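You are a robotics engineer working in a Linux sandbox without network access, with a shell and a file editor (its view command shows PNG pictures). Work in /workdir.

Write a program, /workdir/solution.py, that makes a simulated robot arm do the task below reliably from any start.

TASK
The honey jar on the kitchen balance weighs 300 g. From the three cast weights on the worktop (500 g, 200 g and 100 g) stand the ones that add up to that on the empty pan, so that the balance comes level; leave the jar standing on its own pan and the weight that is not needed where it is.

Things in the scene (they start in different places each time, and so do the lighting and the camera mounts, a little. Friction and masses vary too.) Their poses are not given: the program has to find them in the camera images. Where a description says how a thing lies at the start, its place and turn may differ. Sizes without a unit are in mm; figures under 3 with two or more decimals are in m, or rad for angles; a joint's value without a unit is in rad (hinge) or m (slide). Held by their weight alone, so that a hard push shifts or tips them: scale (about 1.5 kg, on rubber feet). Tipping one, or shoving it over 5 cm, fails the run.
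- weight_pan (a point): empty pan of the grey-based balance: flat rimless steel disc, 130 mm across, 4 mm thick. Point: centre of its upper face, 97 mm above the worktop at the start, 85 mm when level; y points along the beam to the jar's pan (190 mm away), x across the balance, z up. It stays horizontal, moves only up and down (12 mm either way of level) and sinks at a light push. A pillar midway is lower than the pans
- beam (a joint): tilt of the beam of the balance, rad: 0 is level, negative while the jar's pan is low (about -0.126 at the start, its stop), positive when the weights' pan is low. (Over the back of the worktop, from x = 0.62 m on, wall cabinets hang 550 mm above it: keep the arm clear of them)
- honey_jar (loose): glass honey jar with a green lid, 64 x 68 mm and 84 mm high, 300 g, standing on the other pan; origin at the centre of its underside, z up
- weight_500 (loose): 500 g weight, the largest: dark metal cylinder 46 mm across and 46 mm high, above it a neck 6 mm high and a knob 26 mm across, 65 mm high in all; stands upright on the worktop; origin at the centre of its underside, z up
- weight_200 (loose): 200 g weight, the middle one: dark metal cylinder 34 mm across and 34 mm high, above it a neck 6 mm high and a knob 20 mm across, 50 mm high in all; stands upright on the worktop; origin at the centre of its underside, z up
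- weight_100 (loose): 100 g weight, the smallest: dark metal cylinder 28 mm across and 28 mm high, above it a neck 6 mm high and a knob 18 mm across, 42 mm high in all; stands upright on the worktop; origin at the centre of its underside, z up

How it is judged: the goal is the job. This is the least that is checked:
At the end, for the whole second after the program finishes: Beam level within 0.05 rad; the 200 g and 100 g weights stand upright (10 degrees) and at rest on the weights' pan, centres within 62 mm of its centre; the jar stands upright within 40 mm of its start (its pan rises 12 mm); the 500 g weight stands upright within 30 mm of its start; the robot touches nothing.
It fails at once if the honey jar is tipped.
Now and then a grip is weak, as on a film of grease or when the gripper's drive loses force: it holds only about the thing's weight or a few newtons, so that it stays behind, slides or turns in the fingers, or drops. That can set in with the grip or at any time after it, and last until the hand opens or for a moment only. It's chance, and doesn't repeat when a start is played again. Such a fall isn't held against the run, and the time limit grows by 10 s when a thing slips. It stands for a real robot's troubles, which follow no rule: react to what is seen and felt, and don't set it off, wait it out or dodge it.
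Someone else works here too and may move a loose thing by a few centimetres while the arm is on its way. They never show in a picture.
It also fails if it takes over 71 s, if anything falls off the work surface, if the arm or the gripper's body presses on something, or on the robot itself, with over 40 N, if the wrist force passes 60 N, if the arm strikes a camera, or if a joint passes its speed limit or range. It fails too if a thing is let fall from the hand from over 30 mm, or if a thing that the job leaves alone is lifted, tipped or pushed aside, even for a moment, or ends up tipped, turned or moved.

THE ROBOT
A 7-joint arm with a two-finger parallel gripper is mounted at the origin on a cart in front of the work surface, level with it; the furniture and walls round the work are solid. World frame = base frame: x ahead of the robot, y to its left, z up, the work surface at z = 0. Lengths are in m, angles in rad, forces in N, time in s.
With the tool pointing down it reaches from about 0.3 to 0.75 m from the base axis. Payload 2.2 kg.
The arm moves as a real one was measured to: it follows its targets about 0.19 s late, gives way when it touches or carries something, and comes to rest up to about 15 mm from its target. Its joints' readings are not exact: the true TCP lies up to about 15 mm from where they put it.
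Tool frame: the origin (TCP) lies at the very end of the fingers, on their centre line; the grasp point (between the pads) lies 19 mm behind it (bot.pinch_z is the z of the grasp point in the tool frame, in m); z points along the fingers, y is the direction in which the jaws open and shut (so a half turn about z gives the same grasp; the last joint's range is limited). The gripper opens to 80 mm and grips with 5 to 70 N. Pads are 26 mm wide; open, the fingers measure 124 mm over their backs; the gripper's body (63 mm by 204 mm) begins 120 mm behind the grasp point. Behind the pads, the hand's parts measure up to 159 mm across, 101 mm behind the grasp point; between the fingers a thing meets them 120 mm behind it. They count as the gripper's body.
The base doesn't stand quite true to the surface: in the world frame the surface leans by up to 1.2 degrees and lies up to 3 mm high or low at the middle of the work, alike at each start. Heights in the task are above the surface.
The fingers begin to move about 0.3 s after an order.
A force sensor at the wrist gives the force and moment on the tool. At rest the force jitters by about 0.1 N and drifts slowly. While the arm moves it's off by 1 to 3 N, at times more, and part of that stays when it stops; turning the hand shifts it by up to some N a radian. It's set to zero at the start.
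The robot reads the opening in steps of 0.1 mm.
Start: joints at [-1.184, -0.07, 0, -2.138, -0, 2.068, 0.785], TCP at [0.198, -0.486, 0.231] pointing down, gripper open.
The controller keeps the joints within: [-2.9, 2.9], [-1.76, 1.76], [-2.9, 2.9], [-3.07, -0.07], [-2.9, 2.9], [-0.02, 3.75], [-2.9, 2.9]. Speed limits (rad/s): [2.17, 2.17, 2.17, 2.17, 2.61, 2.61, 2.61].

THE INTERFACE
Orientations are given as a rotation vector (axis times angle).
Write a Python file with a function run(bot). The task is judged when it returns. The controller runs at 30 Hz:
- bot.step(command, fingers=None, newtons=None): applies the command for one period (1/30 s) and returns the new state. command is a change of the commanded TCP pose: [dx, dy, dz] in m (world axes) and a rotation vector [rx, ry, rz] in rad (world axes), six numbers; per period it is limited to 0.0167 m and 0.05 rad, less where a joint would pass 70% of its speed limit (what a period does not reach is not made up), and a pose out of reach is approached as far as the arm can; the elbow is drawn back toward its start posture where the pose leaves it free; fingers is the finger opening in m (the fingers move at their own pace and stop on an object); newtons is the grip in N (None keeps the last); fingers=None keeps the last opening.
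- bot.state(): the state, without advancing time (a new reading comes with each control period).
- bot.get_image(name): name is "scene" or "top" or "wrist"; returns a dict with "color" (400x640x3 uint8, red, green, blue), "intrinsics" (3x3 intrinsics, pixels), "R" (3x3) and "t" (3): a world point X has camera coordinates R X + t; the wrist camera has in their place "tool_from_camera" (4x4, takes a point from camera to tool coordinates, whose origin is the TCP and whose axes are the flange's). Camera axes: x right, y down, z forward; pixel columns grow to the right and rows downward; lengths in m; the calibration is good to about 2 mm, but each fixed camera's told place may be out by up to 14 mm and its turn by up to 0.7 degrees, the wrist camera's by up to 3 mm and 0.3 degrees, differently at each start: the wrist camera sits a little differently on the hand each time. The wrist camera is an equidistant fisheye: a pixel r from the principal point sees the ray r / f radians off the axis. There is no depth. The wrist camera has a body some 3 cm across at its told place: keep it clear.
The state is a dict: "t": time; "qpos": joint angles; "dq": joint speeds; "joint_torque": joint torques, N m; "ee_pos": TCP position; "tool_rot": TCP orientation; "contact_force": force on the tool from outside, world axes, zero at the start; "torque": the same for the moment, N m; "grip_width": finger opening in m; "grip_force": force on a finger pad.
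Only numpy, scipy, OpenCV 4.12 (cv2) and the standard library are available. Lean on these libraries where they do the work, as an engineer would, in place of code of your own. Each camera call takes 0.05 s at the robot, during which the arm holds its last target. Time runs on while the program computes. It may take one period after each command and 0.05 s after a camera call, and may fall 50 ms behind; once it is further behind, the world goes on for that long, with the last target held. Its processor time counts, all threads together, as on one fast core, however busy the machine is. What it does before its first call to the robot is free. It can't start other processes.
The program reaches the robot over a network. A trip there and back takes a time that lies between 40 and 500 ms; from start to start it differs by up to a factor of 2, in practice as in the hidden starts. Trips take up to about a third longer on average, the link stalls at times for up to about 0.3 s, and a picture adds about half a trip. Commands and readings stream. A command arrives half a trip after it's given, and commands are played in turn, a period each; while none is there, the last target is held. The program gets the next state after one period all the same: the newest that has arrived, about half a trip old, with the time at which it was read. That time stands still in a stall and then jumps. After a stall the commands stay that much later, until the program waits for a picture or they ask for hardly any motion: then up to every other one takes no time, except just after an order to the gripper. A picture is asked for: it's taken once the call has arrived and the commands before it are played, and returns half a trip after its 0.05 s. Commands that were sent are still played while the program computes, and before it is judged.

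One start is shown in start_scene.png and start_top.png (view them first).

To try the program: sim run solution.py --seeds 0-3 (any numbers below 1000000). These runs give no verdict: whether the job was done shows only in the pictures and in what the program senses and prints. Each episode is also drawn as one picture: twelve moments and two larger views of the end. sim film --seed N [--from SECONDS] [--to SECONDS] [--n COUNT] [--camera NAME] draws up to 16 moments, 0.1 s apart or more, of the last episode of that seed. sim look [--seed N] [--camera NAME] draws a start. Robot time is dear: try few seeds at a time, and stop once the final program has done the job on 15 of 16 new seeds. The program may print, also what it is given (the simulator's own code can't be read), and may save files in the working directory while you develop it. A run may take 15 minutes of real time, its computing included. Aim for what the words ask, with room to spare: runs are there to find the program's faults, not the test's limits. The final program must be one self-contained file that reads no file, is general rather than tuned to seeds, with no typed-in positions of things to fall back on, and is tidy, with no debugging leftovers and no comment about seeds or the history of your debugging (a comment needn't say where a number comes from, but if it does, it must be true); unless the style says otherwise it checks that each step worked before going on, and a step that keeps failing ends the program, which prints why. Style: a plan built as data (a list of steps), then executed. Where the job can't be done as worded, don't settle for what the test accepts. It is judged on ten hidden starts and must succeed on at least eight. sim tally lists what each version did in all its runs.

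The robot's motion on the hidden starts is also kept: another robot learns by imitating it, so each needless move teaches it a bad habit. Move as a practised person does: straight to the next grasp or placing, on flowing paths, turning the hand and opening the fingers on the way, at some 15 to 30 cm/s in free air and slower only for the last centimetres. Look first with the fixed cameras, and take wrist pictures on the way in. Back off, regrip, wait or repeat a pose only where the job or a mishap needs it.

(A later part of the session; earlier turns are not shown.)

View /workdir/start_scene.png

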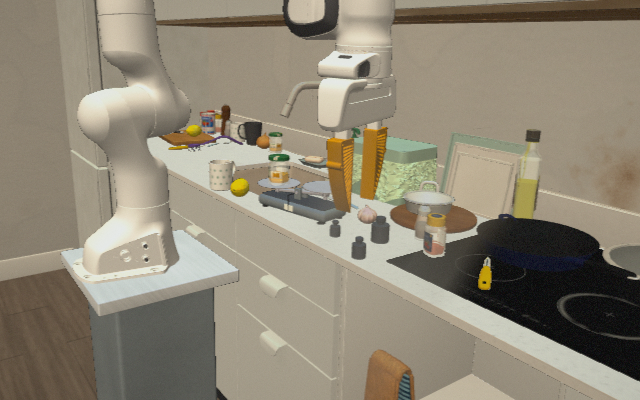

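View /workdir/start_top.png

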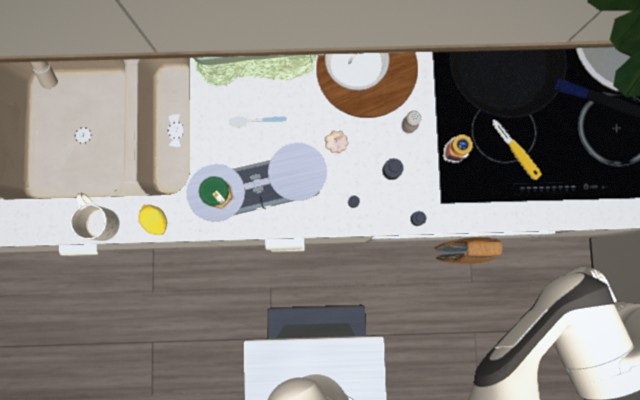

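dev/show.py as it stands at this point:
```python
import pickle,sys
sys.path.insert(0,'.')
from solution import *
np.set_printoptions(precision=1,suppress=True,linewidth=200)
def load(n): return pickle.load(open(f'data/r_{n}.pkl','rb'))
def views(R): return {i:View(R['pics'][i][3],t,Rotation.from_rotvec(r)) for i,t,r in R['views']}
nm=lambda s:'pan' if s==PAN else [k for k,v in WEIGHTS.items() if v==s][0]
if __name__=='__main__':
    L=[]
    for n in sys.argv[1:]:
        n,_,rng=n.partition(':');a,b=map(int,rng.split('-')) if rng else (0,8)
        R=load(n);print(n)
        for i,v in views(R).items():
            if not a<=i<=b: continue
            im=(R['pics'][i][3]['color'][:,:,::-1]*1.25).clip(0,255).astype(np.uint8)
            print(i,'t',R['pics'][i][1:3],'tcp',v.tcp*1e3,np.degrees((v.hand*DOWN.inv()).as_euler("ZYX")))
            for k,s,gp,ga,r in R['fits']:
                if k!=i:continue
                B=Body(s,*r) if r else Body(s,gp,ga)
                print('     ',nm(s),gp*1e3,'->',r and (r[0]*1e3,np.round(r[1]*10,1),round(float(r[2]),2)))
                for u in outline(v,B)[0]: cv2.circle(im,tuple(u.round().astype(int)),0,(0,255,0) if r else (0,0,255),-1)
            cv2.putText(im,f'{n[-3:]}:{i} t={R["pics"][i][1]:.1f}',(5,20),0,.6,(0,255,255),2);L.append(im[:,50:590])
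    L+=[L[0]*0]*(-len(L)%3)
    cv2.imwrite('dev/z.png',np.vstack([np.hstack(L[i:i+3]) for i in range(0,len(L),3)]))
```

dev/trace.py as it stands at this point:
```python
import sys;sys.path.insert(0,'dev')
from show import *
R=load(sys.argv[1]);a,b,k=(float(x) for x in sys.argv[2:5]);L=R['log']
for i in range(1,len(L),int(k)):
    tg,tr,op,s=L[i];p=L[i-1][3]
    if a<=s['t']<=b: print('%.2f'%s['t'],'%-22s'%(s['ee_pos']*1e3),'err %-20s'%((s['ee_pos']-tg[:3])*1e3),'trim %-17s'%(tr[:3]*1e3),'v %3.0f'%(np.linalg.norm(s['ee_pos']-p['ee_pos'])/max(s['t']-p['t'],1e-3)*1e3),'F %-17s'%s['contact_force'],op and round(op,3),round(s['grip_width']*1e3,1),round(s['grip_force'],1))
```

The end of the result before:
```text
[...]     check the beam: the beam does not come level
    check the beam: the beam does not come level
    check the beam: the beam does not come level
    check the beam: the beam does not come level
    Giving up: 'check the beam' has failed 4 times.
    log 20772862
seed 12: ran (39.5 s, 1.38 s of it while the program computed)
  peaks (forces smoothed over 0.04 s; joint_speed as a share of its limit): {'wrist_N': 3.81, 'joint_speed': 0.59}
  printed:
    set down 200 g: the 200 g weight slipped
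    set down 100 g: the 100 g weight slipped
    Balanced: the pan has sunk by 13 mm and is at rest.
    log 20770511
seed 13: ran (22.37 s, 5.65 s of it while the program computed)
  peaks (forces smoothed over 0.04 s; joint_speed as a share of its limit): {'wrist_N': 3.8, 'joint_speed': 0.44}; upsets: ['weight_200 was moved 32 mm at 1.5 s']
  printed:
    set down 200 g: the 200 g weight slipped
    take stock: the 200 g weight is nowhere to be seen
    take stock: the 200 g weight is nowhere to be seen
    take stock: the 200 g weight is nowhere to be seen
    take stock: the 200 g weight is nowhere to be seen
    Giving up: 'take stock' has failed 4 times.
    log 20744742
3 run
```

```bash
cd /workdir; python3 dev/show.py 20772862:1-12 | grep -v None; cp dev/z.png dev/z2.png; python3 dev/trace.py 20772862 1.6 5 2 | cut -c1-140;  python3 dev/show.py 20744742:1-6 | grep -v None
```

View /workdir/dev/z2.png

View /workdir/dev/z.png

```text
20772862
1 t (1.625, 1.7583) tcp [ 381.9 -300.8  147.3] [-18.7   0.8  -0.5]
      500 [ 524.1 -155.6    0. ] -> (array([ 538.4, -160.8,   -5.7]), array([ 0., -0., 10.]), 0.94)
      200 [ 459.3 -228.5    0. ] -> (array([ 473.6, -235.2,   -9.1]), array([-0., -0., 10.]), 0.9)
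      100 [ 394.7 -171.5    0. ] -> (array([ 406.4, -178.5,   -6.9]), array([-0., -0., 10.]), 1.0)
2 t (2.125, 2.2583) tcp [ 437.8 -250.2  103.5] [-3.8  0.1  0.1]
      200 [ 473.6 -235.2   -9.1] -> (array([ 474.9, -237.1,   -6.8]), array([-0., -0., 10.]), 0.62)
      100 [ 406.4 -178.5   -6.9] -> (array([ 411.3, -183. ,    5.4]), array([-0.,  0., 10.]), 0.73)
      500 [ 538.4 -160.8   -5.7] -> (array([ 540. , -163.2,   -0.5]), array([-0., -0., 10.]), 0.97)
3 t (3.7917, 3.925) tcp [ 478.4 -241.2   74.3] [ 0.1 -0.4 -0.7]
      500 [ 538.4 -160.8   -5.7] -> (array([ 540.4, -164.3,    2.6]), array([-0.,  0., 10.]), 1.0)
      200 [ 474.9 -237.1   -6.8] -> (array([ 478.6, -240.5,    1.9]), array([-0.,  0., 10.]), 0.96)
      100 [ 398.7 -190.2    7.1] -> (array([ 366. , -209.8,    8. ]), array([ 1.8,  9.8, -0. ]), 0.61)
4 t (4.6083, 4.75) tcp [ 474.7 -239.3   84.6] [ 0.  -0.2 -0.7]
      100 [ 366.  -209.8    8. ] -> (array([ 372.9, -210. ,   18.4]), array([ 1.3,  9.9, -0. ]), 0.62)
5 t (5.05, 5.1917) tcp [ 474.9 -238.4   85.5] [ 0.1 -0.2 -0.7]
6 t (6.2583, 6.3917) tcp [ 448.3 -243.5  199.2] [-0.5  0.2 -1.1]
      500 [ 540.4 -164.3    2.6] -> (array([ 539.2, -168.5,    2.8]), array([-0.,  0., 10.]), 1.0)
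      200 [ 478.6 -240.5    1.9] -> (array([ 477. , -244.9,   -2.2]), array([-0.,  0., 10.]), 1.0)
      100 [ 406.4 -178.5   -6.9] -> (array([ 408.7, -185.6,   -0.6]), array([-0.,  0., 10.]), 1.0)
7 t (7.0917, 7.225) tcp [ 463.8 -239.5  118.2] [ 0.5  0.1 -0.1]
      200 [ 477.  -244.9   -2.2] -> (array([ 477.1, -242.3,   -2.6]), array([ 0.,  0., 10.]), 0.97)
      500 [ 539.2 -168.5    2.8] -> (array([ 539.8, -165.9,    2.1]), array([-0.,  0., 10.]), 1.0)
8 t (9.5917, 9.7333) tcp [ 503.7 -132.7  132.1] [ 0.7 -0.1 -0.3]
      200 [ 503.7 -132.8  121.5] -> (array([ 506.5, -133.8,  130.2]), array([-0.,  0., 10.]), 0.68)
      pan [486.9 -42.7  90.1] -> (array([490.1, -39.5,  91.3]), array([-0., -0., 10.]), 0.82)
9 t (11.2667, 11.4083) tcp [515.5 -53.5 116.4] [0.5 0.2 0. ]
      200 [512.8 -52.2  87.3] -> (array([512.4, -52.5, 104.2]), array([-0.,  0., 10.]), 0.92)
10 t (12.6417, 12.775) tcp [ 410.1 -179.7  119.6] [-1.2  0.2  0.2]
      100 [ 408.7 -185.6   -0.6] -> (array([ 412.4, -181.3,   -0. ]), array([ 0.,  0., 10.]), 1.0)
      500 [ 539.2 -168.5    2.8] -> (array([ 542.9, -162.8,    0.4]), array([-0.,  0., 10.]), 0.96)
11 t (15.0417, 15.175) tcp [444.4 -98.2 133.9] [-7.1 -0.6 -0.7]
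      200 [512.4 -52.5 104.2] -> (array([510. , -49.5,  96.2]), array([-0.,  0., 10.]), 0.72)
      pan [490.1 -39.5  91.3] -> (array([492. , -41. ,  93.9]), array([ 0., -0., 10.]), 0.78)
12 t (16.4083, 16.55) tcp [464.  -32.9 119.4] [-12.    0.1  -0.5]
      100 [463.9 -33.2  85.4] -> (array([469.6, -35.9,  92.7]), array([ 0. ,  0.1, 10. ]), 0.93)
      200 [510.  -49.5  96.2] -> (array([512.5, -51.2,  91.5]), array([-0.,  0., 10.]), 0.96)
      pan [492.  -41.   93.9] -> (array([494.1, -43.1,  90.3]), array([-0.,  0., 10.]), 0.91)
1.62 [ 373.2 -309.9  152. ] err [-39.8 -35.8  25.3]  trim [ 0. -0.  0.]     v 256 F [-0.2 -0.1  0.6]  0.06 60.0 0.0
1.82 [ 404.3 -276.6  133.7] err [-22.  -12.1  16.7]  trim [ 0.1 -0.3 -0.1]  v 202 F [1.1 0.9 0.4]     0.06 60.0 0.0
1.89 [ 408.9 -270.3  129. ] err [-31.  -14.7  23.1]  trim [ 0.6 -0.8 -0.4]  v 114 F [ 1.2  1.3 -0.3]  0.06 60.0 0.0
1.96 [ 411.7 -267.4  125.6] err [-41.1 -19.9  32.2]  trim [ 1.  -1.5 -0.5]  v  74 F [-0.1 -0.2 -0.3]  0.06 60.0 0.0
2.02 [ 416.5 -264.3  121.7] err [-46.6 -23.3  41. ]  trim [ 1.5 -2.1 -0.5]  v 119 F [-0.9 -1.1  0.6]  0.06 60.0 0.0
2.09 [ 424.4 -259.2  115.7] err [-45.5 -22.5  47.4]  trim [ 1.2 -1.7 -0.4]  v 183 F [-0.7 -0.8  2.6]  0.06 60.0 0.0
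2.29 [ 455.6 -237.5   84.2] err [-17.4  -2.1  25.4]  trim [ 1.  -1.4 -0.3]  v 254 F [ 1.6 -0.4  0.2]  0.06 60.0 0.0
2.36 [ 461.7 -232.    72.9] err [-12.4   4.1  26.7]  trim [ 1.7 -2.2 -0.2]  v 193 F [ 1.8  0.4 -1. ]  0.06 60.0 0.0
2.42 [ 464.9 -229.3   64.6] err [-9.6  7.3 29.8]     trim [ 2.5 -3.  -0.1]  v 124 F [1.  0.1 0.3]     0.06 60.0 0.0
2.49 [ 467.1 -229.2   58.5] err [-7.6  7.7 33.1]     trim [ 3.3 -3.8  0. ]  v  94 F [ 0.7 -0.5  0.8]  0.06 60.0 0.0
2.56 [ 468.8 -230.6   52.2] err [-6.   6.4 34.3]     trim [ 3.9 -4.5  0.1]  v 104 F [0.7 0.2 1.2]     0.06 60.0 0.0
2.62 [ 469.7 -232.4   44.7] err [-5.2  4.6 32.2]     trim [ 4.5 -5.1  0.2]  v 122 F [-0.4 -0.5  1. ]  0.06 60.0 0.0
2.69 [ 470.1 -234.1   36.1] err [-4.8  2.9 26.9]     trim [ 5.1 -5.4  0.2]  v 134 F [ 0.4 -0.1  0.8]  0.06 60.0 0.0
2.76 [ 470.4 -235.3   27.4] err [-4.5  1.8 22.2]     trim [ 5.7 -5.6  0.2]  v 131 F [ 0.6 -0.2 -0.1]  0.0 60.0 0.0
2.83 [ 470.8 -236.    19.5] err [-4.1  1.1 17.6]     trim [ 6.2 -5.8  0.2]  v 113 F [ 1.  -0.8 -0.1]  0.0 60.0 0.0
2.89 [ 471.4 -236.4   13.1] err [-3.5  0.7 11.8]     trim [ 6.7 -5.9  0.2]  v  91 F [ 0.6 -0.1  0. ]  0.0 60.0 0.0
2.96 [ 472.4 -236.8    8.2] err [-2.6  0.3  6.9]     trim [ 7.1 -5.9  0.2]  v  70 F [ 0.3 -0.5  0.1]  0.0 60.0 0.0
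3.02 [ 473.3 -237.2    5.4] err [ 0.  0. -3.]        trim [0. 0. 0.]        v  30 F [-5.9  3.8 15.6]  0.0 60.0 8.9
3.09 [ 474.2 -237.8    6.3] err [ 0.9 -0.6 -4.8]     trim [0.1 0.1 0. ]     v  20 F [-1.9 -0.9  4.4]  0.06 58.3 1.7
3.16 [ 475.  -238.9    6.6] err [  1.7  -1.8 -10.7]  trim [ 0.1  0.3 -0.3]  v  19 F [ 0.1 -0.5  0.9]  0.06 53.1 0.2
3.23 [ 475.2 -238.8    6.5] err [  1.9  -1.6 -20.5]  trim [-0.   0.5 -0.4]  v   8 F [-0.1 -0.6  0.3]  0.06 46.8 0.2
3.29 [ 475.7 -238.1    6.7] err [  2.4  -0.9 -33.6]  trim [-0.2  0.7 -0.5]  v  16 F [-0.1  0.4 -0.7]  0.06 40.1 0.3
3.36 [ 476.9 -237.5    8.1] err [  3.6  -0.3 -44.6]  trim [-0.6  0.8 -0.6]  v  38 F [-0.2 -0.6 -3.6]  0.06 33.6 1.7
3.42 [ 478.4 -237.8   11.6] err [  5.   -0.6 -51.4]  trim [-1.2  0.8 -0.6]  v  65 F [ 1.   0.2 -2.7]  0.06 33.3 2.5
3.49 [ 478.9 -238.5   18.3] err [  5.6  -1.3 -52.9]  trim [-2.   1.  -0.6]  v 118 F [ 0.8 -0.3 -0.6]  0.06 38.5 0.0
3.56 [ 479.1 -239.4   28.7] err [  5.8  -2.2 -48.6]  trim [-1.6  0.8 -0.5]  v 168 F [-0.3 -0.1  0.1]  0.06 44.9 0.0
3.62 [ 479.1 -240.3   41.1] err [  5.7  -3.1 -40.4]  trim [-1.8  0.9 -0.4]  v 191 F [1.2 0.  0.5]     0.06 51.4 0.0
3.69 [ 478.9 -240.9   53.7] err [  5.6  -3.7 -31.8]  trim [-2.6  1.4 -0.5]  v 186 F [-0.8  0.9  1.1]  0.06 57.4 0.0
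3.76 [ 478.8 -241.3   64.8] err [  5.5  -4.1 -24.3]  trim [-3.3  1.9 -0.4]  v 158 F [0.2 0.5 1.1]     0.06 59.3 0.0
4.34 [ 475.2 -239.7   85.1] err [ 1.9 -2.5 -5. ]     trim [-3.8  2.4 -0.4]  v  29 F [ 0.2 -0.1  0. ]  0.06 60.0 0.0
4.41 [ 475.1 -239.7   85. ] err [ 1.8 -2.5 -5.1]     trim [-4.   2.7 -0.4]  v   1 F [ 0.3 -0.2  0.2]  0.06 60.0 0.0
4.47 [ 475.1 -239.7   85. ] err [ 1.7 -2.5 -5.1]     trim [-4.2  3.  -0.2]  v   2 F [ 0.4 -0.1  0.2]  0.06 60.0 0.0
4.54 [ 475.  -239.7   84.9] err [ 1.7 -2.5 -5.1]     trim [-4.5  3.4  0.4]  v   1 F [0.4 0.  0.1]     0.06 60.0 0.0
4.61 [ 474.8 -239.5   84.8] err [ 1.5 -2.3 -5.3]     trim [-4.7  3.7  1.1]  v   5 F [ 0.1 -0.1  0.1]  0.06 60.0 0.0
4.82 [ 474.7 -238.7   84.4] err [ 1.4 -1.5 -5.7]     trim [-4.9  3.9  1.8]  v   4 F [ 0.4 -0.   0.1]  0.06 60.0 0.0
4.88 [ 474.9 -238.5   84.4] err [ 1.5 -1.3 -5.7]     trim [-5.1  4.1  2.6]  v   4 F [0.5 0.  0.2]     0.06 60.0 0.0
4.95 [ 474.9 -238.4   84.5] err [ 1.6 -1.2 -5.6]     trim [-5.3  4.2  3.3]  v   2 F [ 0.4 -0.1 -0.1]  0.06 60.0 0.0
20744742
1 t (1.9583, 2.125) tcp [ 385.6 -211.9  141.2] [ 9.   1.  -0.2]
      500 [ 458.8 -228.3    0. ] -> (array([ 444.3, -250.1,    4.2]), array([-0.,  0., 10.]), 1.0)
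      200 [ 451.2 -120.9    0. ] -> (array([ 419.2, -169.9,    6.6]), array([ 0.,  0., 10.]), 1.0)
      100 [ 547.6 -214.     0. ] -> (array([ 534. , -235. ,    3.7]), array([ 0.,  0., 10.]), 1.0)
2 t (2.7583, 2.925) tcp [ 427.  -151.5   82. ] [46.5 -0.3  1. ]
      200 [ 419.2 -169.9    6.6] -> (array([ 422.2, -168.6,    6.9]), array([-0.,  0., 10.]), 1.0)
      100 [ 534.  -235.     3.7] -> (array([ 537.1, -232.9,    9.5]), array([ 0.,  0., 10.]), 1.0)
3 t (5.2583, 5.425) tcp [472.4 -95.9 147.5] [60.3  0.2 -1.2]
      pan [487.8 -33.8 101.3] -> (array([490.5, -31. ,  98.8]), array([-0., -0., 10.]), 0.99)
4 t (6.225, 6.3917) tcp [507.7 -43.4 152.2] [60.4 -0.3 -0.3]
      500 [ 444.3 -250.1    4.2] -> (array([ 453. , -247.3,   10.9]), array([-0.,  0., 10.]), 0.63)
      200 [484.6 -84.   18.8] -> (array([468.3,  38. ,  16.4]), array([ 0.6, 10. , -0. ]), 0.62)
5 t (7.4833, 7.6583) tcp [508.6 -43.8 164.4] [60.4 -0.3 -0.4]
6 t (8.825, 9.0) tcp [461.3 -60.9 206.2] [ 5.2  0.2 -0.8]
      500 [ 453.  -247.3   10.9] -> (array([ 452.8, -251.9,    9.3]), array([-0.,  0., 10.]), 1.0)
      100 [ 534.  -235.     3.7] -> (array([ 541.4, -237.1,    6.9]), array([ 0.,  0., 10.]), 1.0)
```

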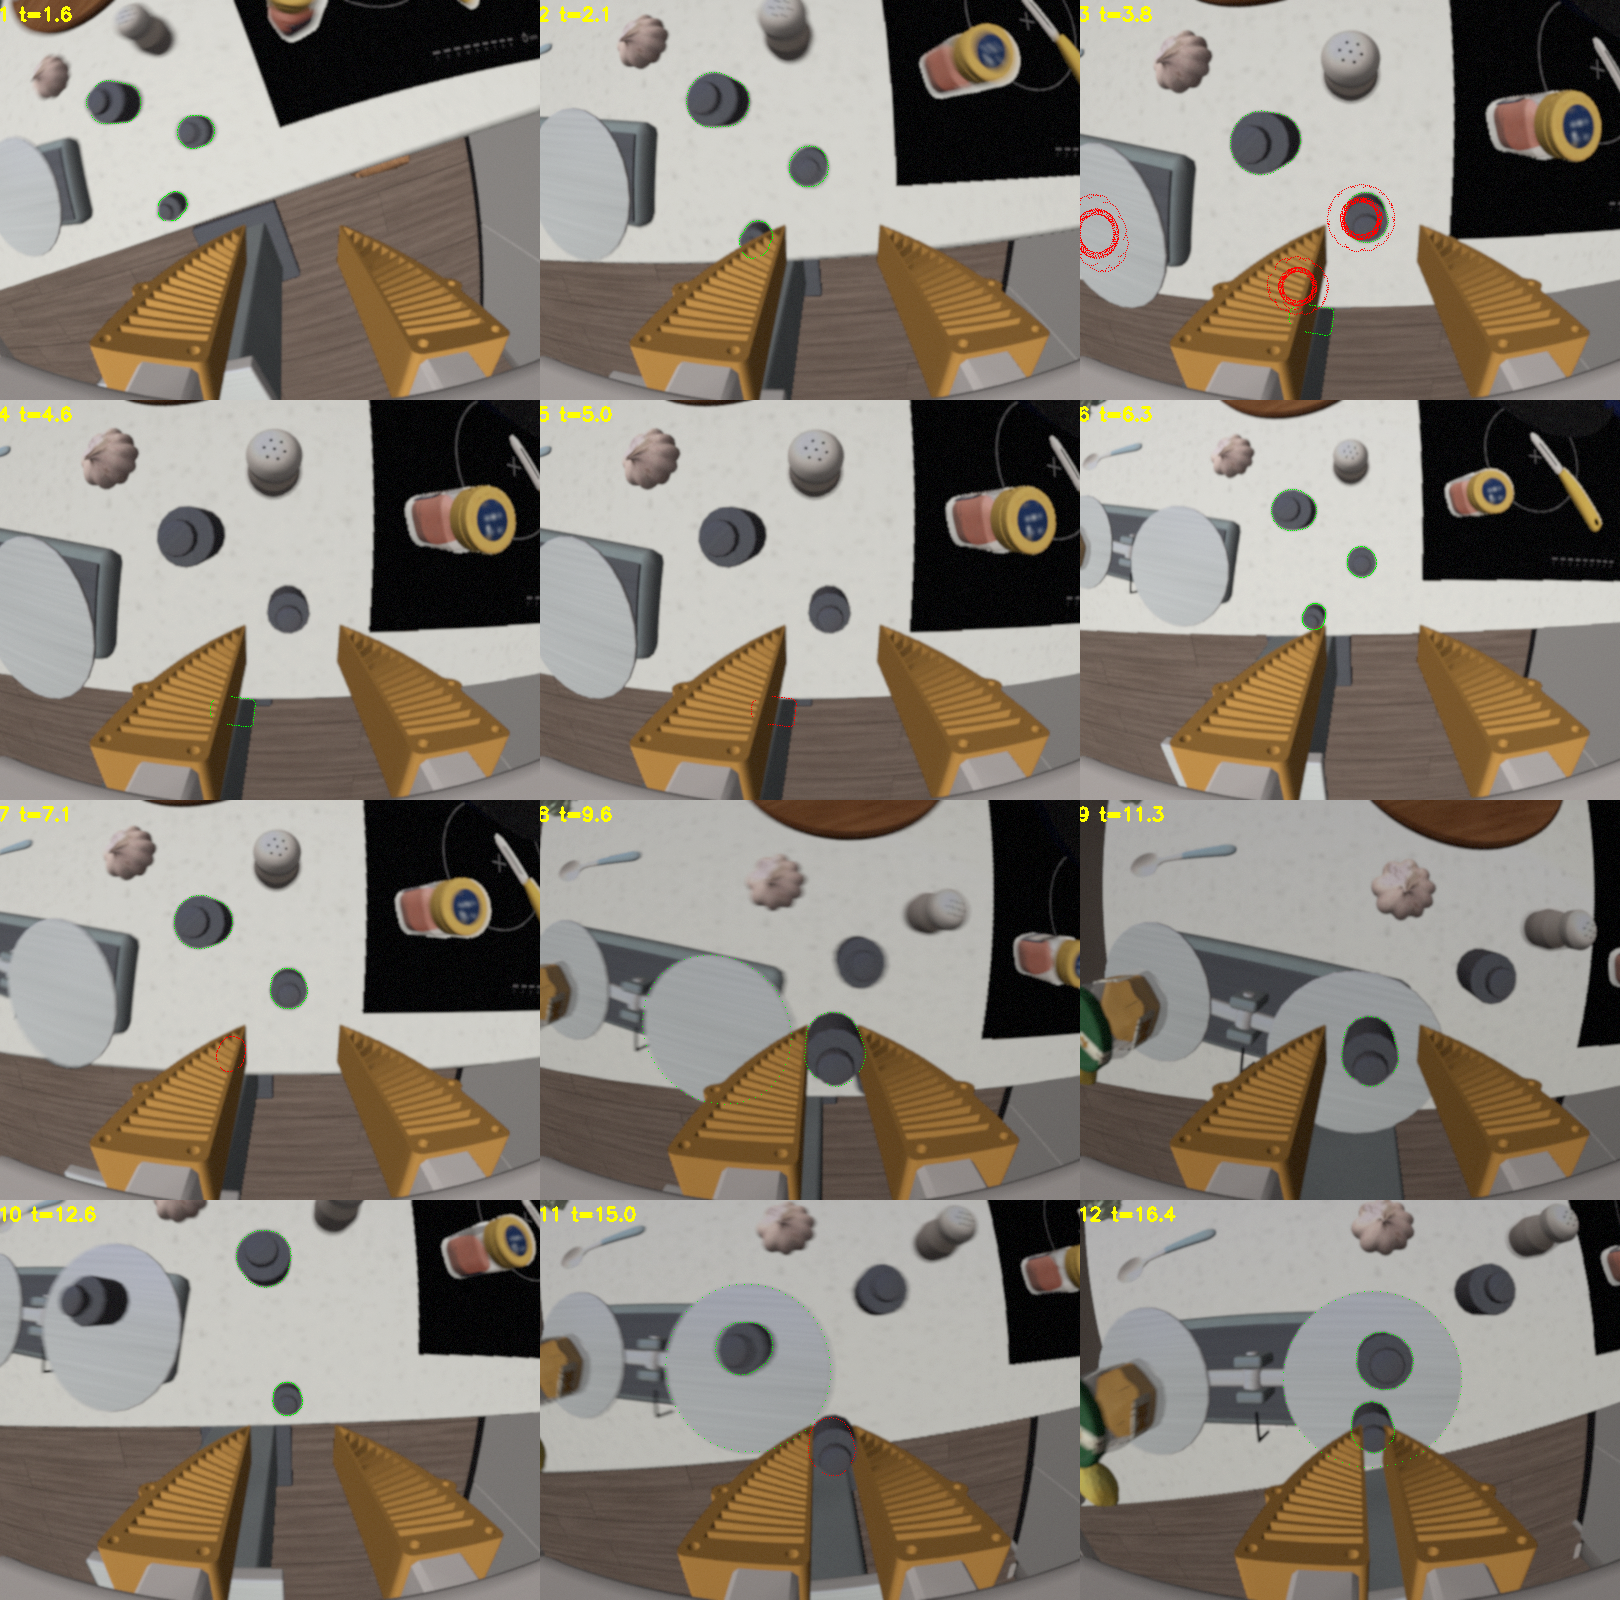

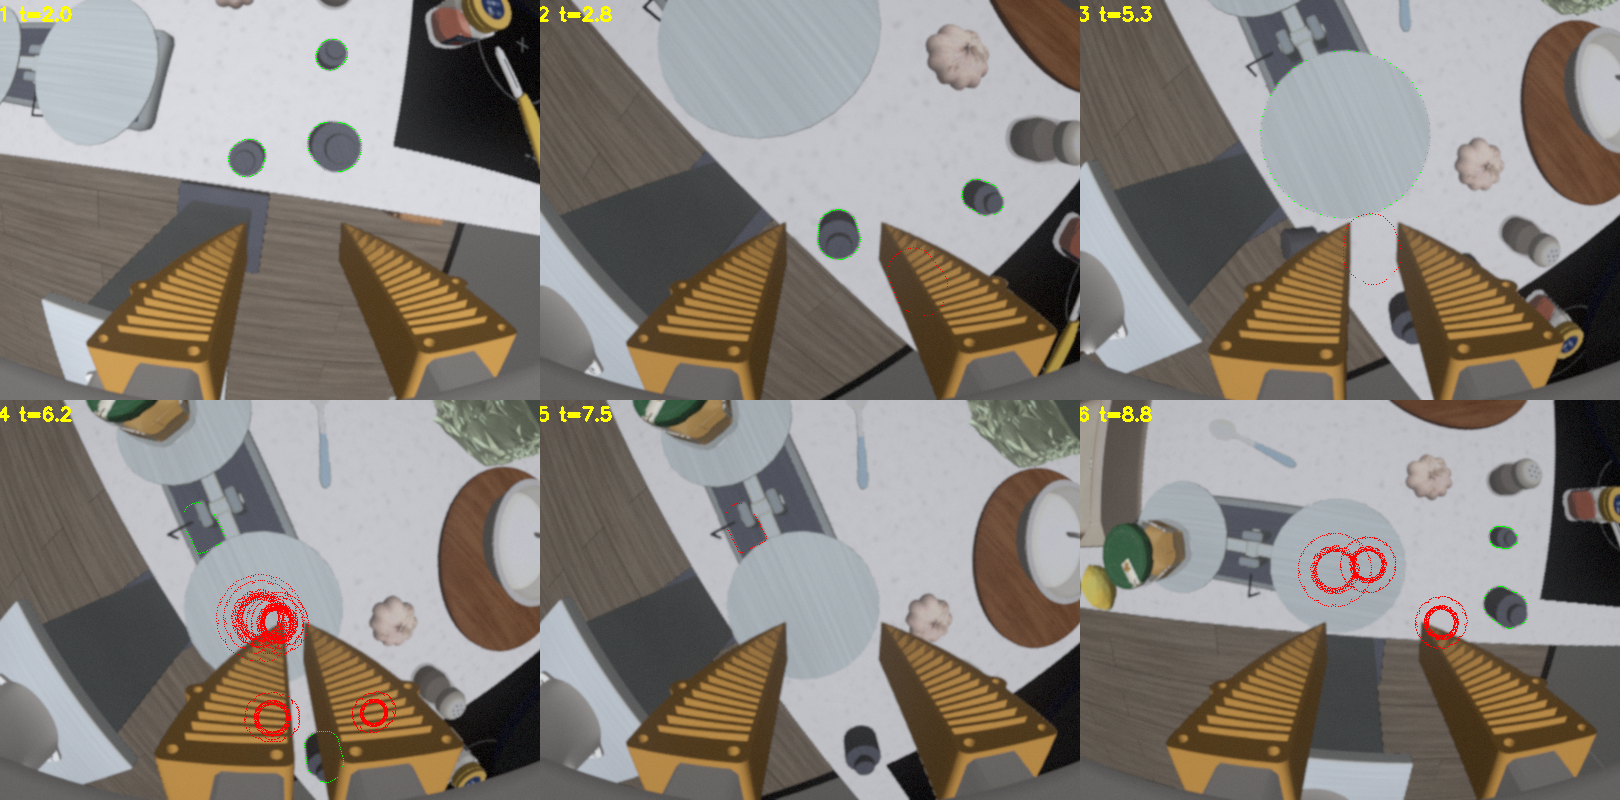

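```bash
cd /workdir; cat > dev/blur.py <<'E'
import sys;sys.path.insert(0,'dev')
from show import *
R=load('20772862');V=views(R);T=[]
for i,s in ((2,200),(3,200),(8,'pan'),(11,'pan')):
    f=[f for f in R['fits'] if f[0]==i and nm(f[1])==s][0];b=Body(f[1],*f[4][:2]);v=V[i]
    raw=R['pics'][i][3]['color'];sp,n=outline(v,b,12);print(i,s)
    for a,c in zip(sp,n): print('  ',c,sample(raw[:,:,1].copy(),(a+np.arange(-8,9)[:,None]*c)[None])[0])
    w=35 if s==200 else 90;c=v.project(b.centre)[0].astype(int)-w
    I=cv2.resize(raw[c[1]:c[1]+2*w,c[0]:c[0]+2*w,::-1],(630,630),interpolation=cv2.INTER_CUBIC)
    for u in outline(v,b)[0]: cv2.circle(I,tuple(((u-c+.5)*315/w).astype(int)),1,(0,0,255),-1)
    T.append(I)
cv2.imwrite('dev/z.png',np.vstack([np.hstack(T[:2]),np.hstack(T[2:])]))
for f in R['fits']:
    if 12<f[0]<18 and f[4]: print(f[0],nm(f[1]),f[4][0]*1e3,f[4][2])
E
python3 dev/blur.py
```

View /workdir/dev/z.png

```text
2 200
   [1.  0.3] [ 61  61  64  67  70  72  85 107 127 142 155 163 167 170 170 170 170]
   [0.6 0.8] [ 62  63  63  64  65  73  89 107 123 137 147 157 164 167 168 170 169]
   [0.2 1. ] [ 67  65  62  62  63  67  79  97 119 136 149 159 166 169 169 168 169]
   [-0.4  0.9] [ 69  68  67  64  64  67  73  91 114 138 156 165 168 169 169 169 169]
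   [-0.8  0.7] [ 69  67  66  64  65  67  70  78 104 137 157 165 166 167 168 168 170]
   [-1.   0.1] [ 71  68  68  68  70  71  73  83 105 133 154 165 169 170 170 170 170]
   [-0.9 -0.4] [ 68  68  69  70  70  73  82  99 118 135 148 159 166 169 169 169 169]
   [-0.7 -0.7] [ 69  70  69  70  71  77  92 110 126 139 150 160 166 169 170 169 170]
   [-0.2 -1. ] [ 68  68  70  67  65  67  78  98 120 137 152 163 168 169 169 170 168]
   [ 0.4 -0.9] [ 70  70  69  67  65  61  59  71 100 132 152 163 165 166 167 168 168]
   [ 0.8 -0.6] [ 70  69  70  70  70  66  57  55  79 121 153 164 167 167 168 169 169]
   [ 1.  -0.2] [ 65  69  70  69  67  69  71  83 108 134 153 165 169 170 170 169 170]
3 200
   [0.9 0.4] [ 55  63  66  67  65  67  77 103 135 158 166 167 167 168 166 167 167]
   [0.6 0.8] [ 66  66  64  61  59  61  71  93 125 151 162 166 167 167 167 167 168]
   [0.1 1. ] [ 69  68  67  66  65  65  68  84 114 144 160 166 166 166 167 166 166]
   [-0.4  0.9] [ 71  71  70  68  66  65  70  91 123 149 162 166 167 167 167 166 166]
   [-0.8  0.5] [ 67  63  62  66  66  69  74  91 122 150 162 166 167 167 167 167 167]
   [-1. -0.] [ 67  69  69  69  68  69  71  76 103 139 160 166 166 167 167 167 167]
   [-1.  -0.2] [ 67  68  67  66  60  61  82 118 149 161 166 167 167 168 167 167 167]
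   [-0.7 -0.7] [ 61  55  52  52  52  55  69  99 135 157 165 166 165 166 166 167 167]
   [-0.1 -1. ] [ 51  48  46  46  46  50  54  77 116 149 164 167 168 167 166 167 166]
   [ 0.5 -0.9] [ 59  49  41  40  38  38  41  63 102 139 159 166 167 167 167 167 167]
   [ 0.9 -0.4] [ 67  69  68  62  53  42  34  44  81 123 152 164 166 168 168 168 168]
   [ 0.9 -0.3] [ 68  68  67  67  69  69  75 102 138 158 167 167 168 168 168 167 167]
8 pan
   [1.  0.2] [92 92 92 91 89 88 89 88 86 84 82 80 78 79 78 77 76]
   [0.6 0.8] [90 84 78 73 74 79 85 92 98 98 97 97 94 87 79 73 71]
   [0.2 1. ] [92 97 97 97 95 88 76 68 75 88 95 97 99 98 94 85 70]
   [-0.4  0.9] [129 129 130 130 130 129 128 125 111  90  73  69  68  66  65  64  62]
   [-0.8  0.6] [132 132 132 132 132 133 135 137 140 143 145 147 147 146 146 148 148]
   [-1.   0.3] [131 130 130 132 134 137 139 141 145 144 146 146 146 145 140 131 121]
   [-1.  -0.3] [131 130 130 130 130 130 130 130 129 129 127 123 118 112 107 105 106]
   [-0.7 -0.7] [133 131 131 131 128 122 112 102  86  71  61  56  55  56  57  56  56]
   [-0.1 -1. ] [129 128 132 133 133 132 129 120 105  92  84  79  77  92 118 137 145]
   [ 0.3 -0.9] [132 131 130 129 130 126 122 111  96  88 101 122 138 145 146 146 146]
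   [ 0.7 -0.7] [130 130 130 128 127 124 122 116 109 101  92  86  85  85  85  85  83]
   [ 1.  -0.3] [129 129 129 130 130 129 127 126 124 124 127 129 132 135 139 143 146]
11 pan
   [1.  0.2] [126 126 125 128 126 124 123 126 127 128 131 134 136 140 143 146 147]
   [0.7 0.7] [130 130 128 128 128 125 115  96  73  56  49  52  54  56  55  52  49]
   [0.2 1. ] [131 128 128 128 131 129 125 111  91  72  63  61  59  57  51  47  48]
   [-0.3  0.9] [132 132 131 131 132 131 131 131 132 136 142 147 148 150 149 149 148]
   [-0.7  0.7] [133 134 134 134 135 134 134 136 138 143 145 148 149 149 148 148 146]
   [-1.   0.2] [133 133 132 132 131 127 121 114 105  92  79  67  60  59  60  59  58]
   [-1.  -0.2] [131 131 131 131 129 124 116 109  97  84  70  53  37  34  38  43  52]
   [-0.7 -0.7] [132 131 131 131 129 126 123 118 115 106 101  95  92  94 100 113 128]
   [-0.2 -1. ] [130 131 131 133 133 133 132 134 138 142 145 148 147 148 148 147 148]
   [ 0.3 -1. ] [130 132 134 134 132 130 129 128 131 137 144 147 149 148 148 148 148]
   [ 0.7 -0.7] [131 130 131 132 131 131 131 132 135 136 139 142 145 147 148 148 149]
   [ 1.  -0.3] [130 129 130 130 128 127 127 129 132 133 136 138 141 147 146 146 147]
13 100 [465.2 -31.6  92.6] 0.9696969696969697
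14 200 [512.4 -53.   89.9] 0.9583333333333334
14 100 [465.2 -33.6  89.8] 0.971830985915493
14 pan [493.9 -45.3  87.8] 0.9705882352941176
15 200 [512.4 -53.1  90.2] 0.9583333333333334
15 100 [465.  -33.8  89.3] 1.0
15 pan [493.9 -45.4  88.4] 0.9710144927536232
16 200 [512.4 -53.2  90. ] 0.9861111111111112
16 100 [465.  -33.7  89.2] 1.0
16 pan [494.1 -45.5  88.6] 0.9420289855072463
17 200 [512.3 -53.2  89.9] 1.0
17 100 [465.2 -33.8  89.9] 1.0
17 pan [494.  -45.4  88.2] 0.9130434782608695
```

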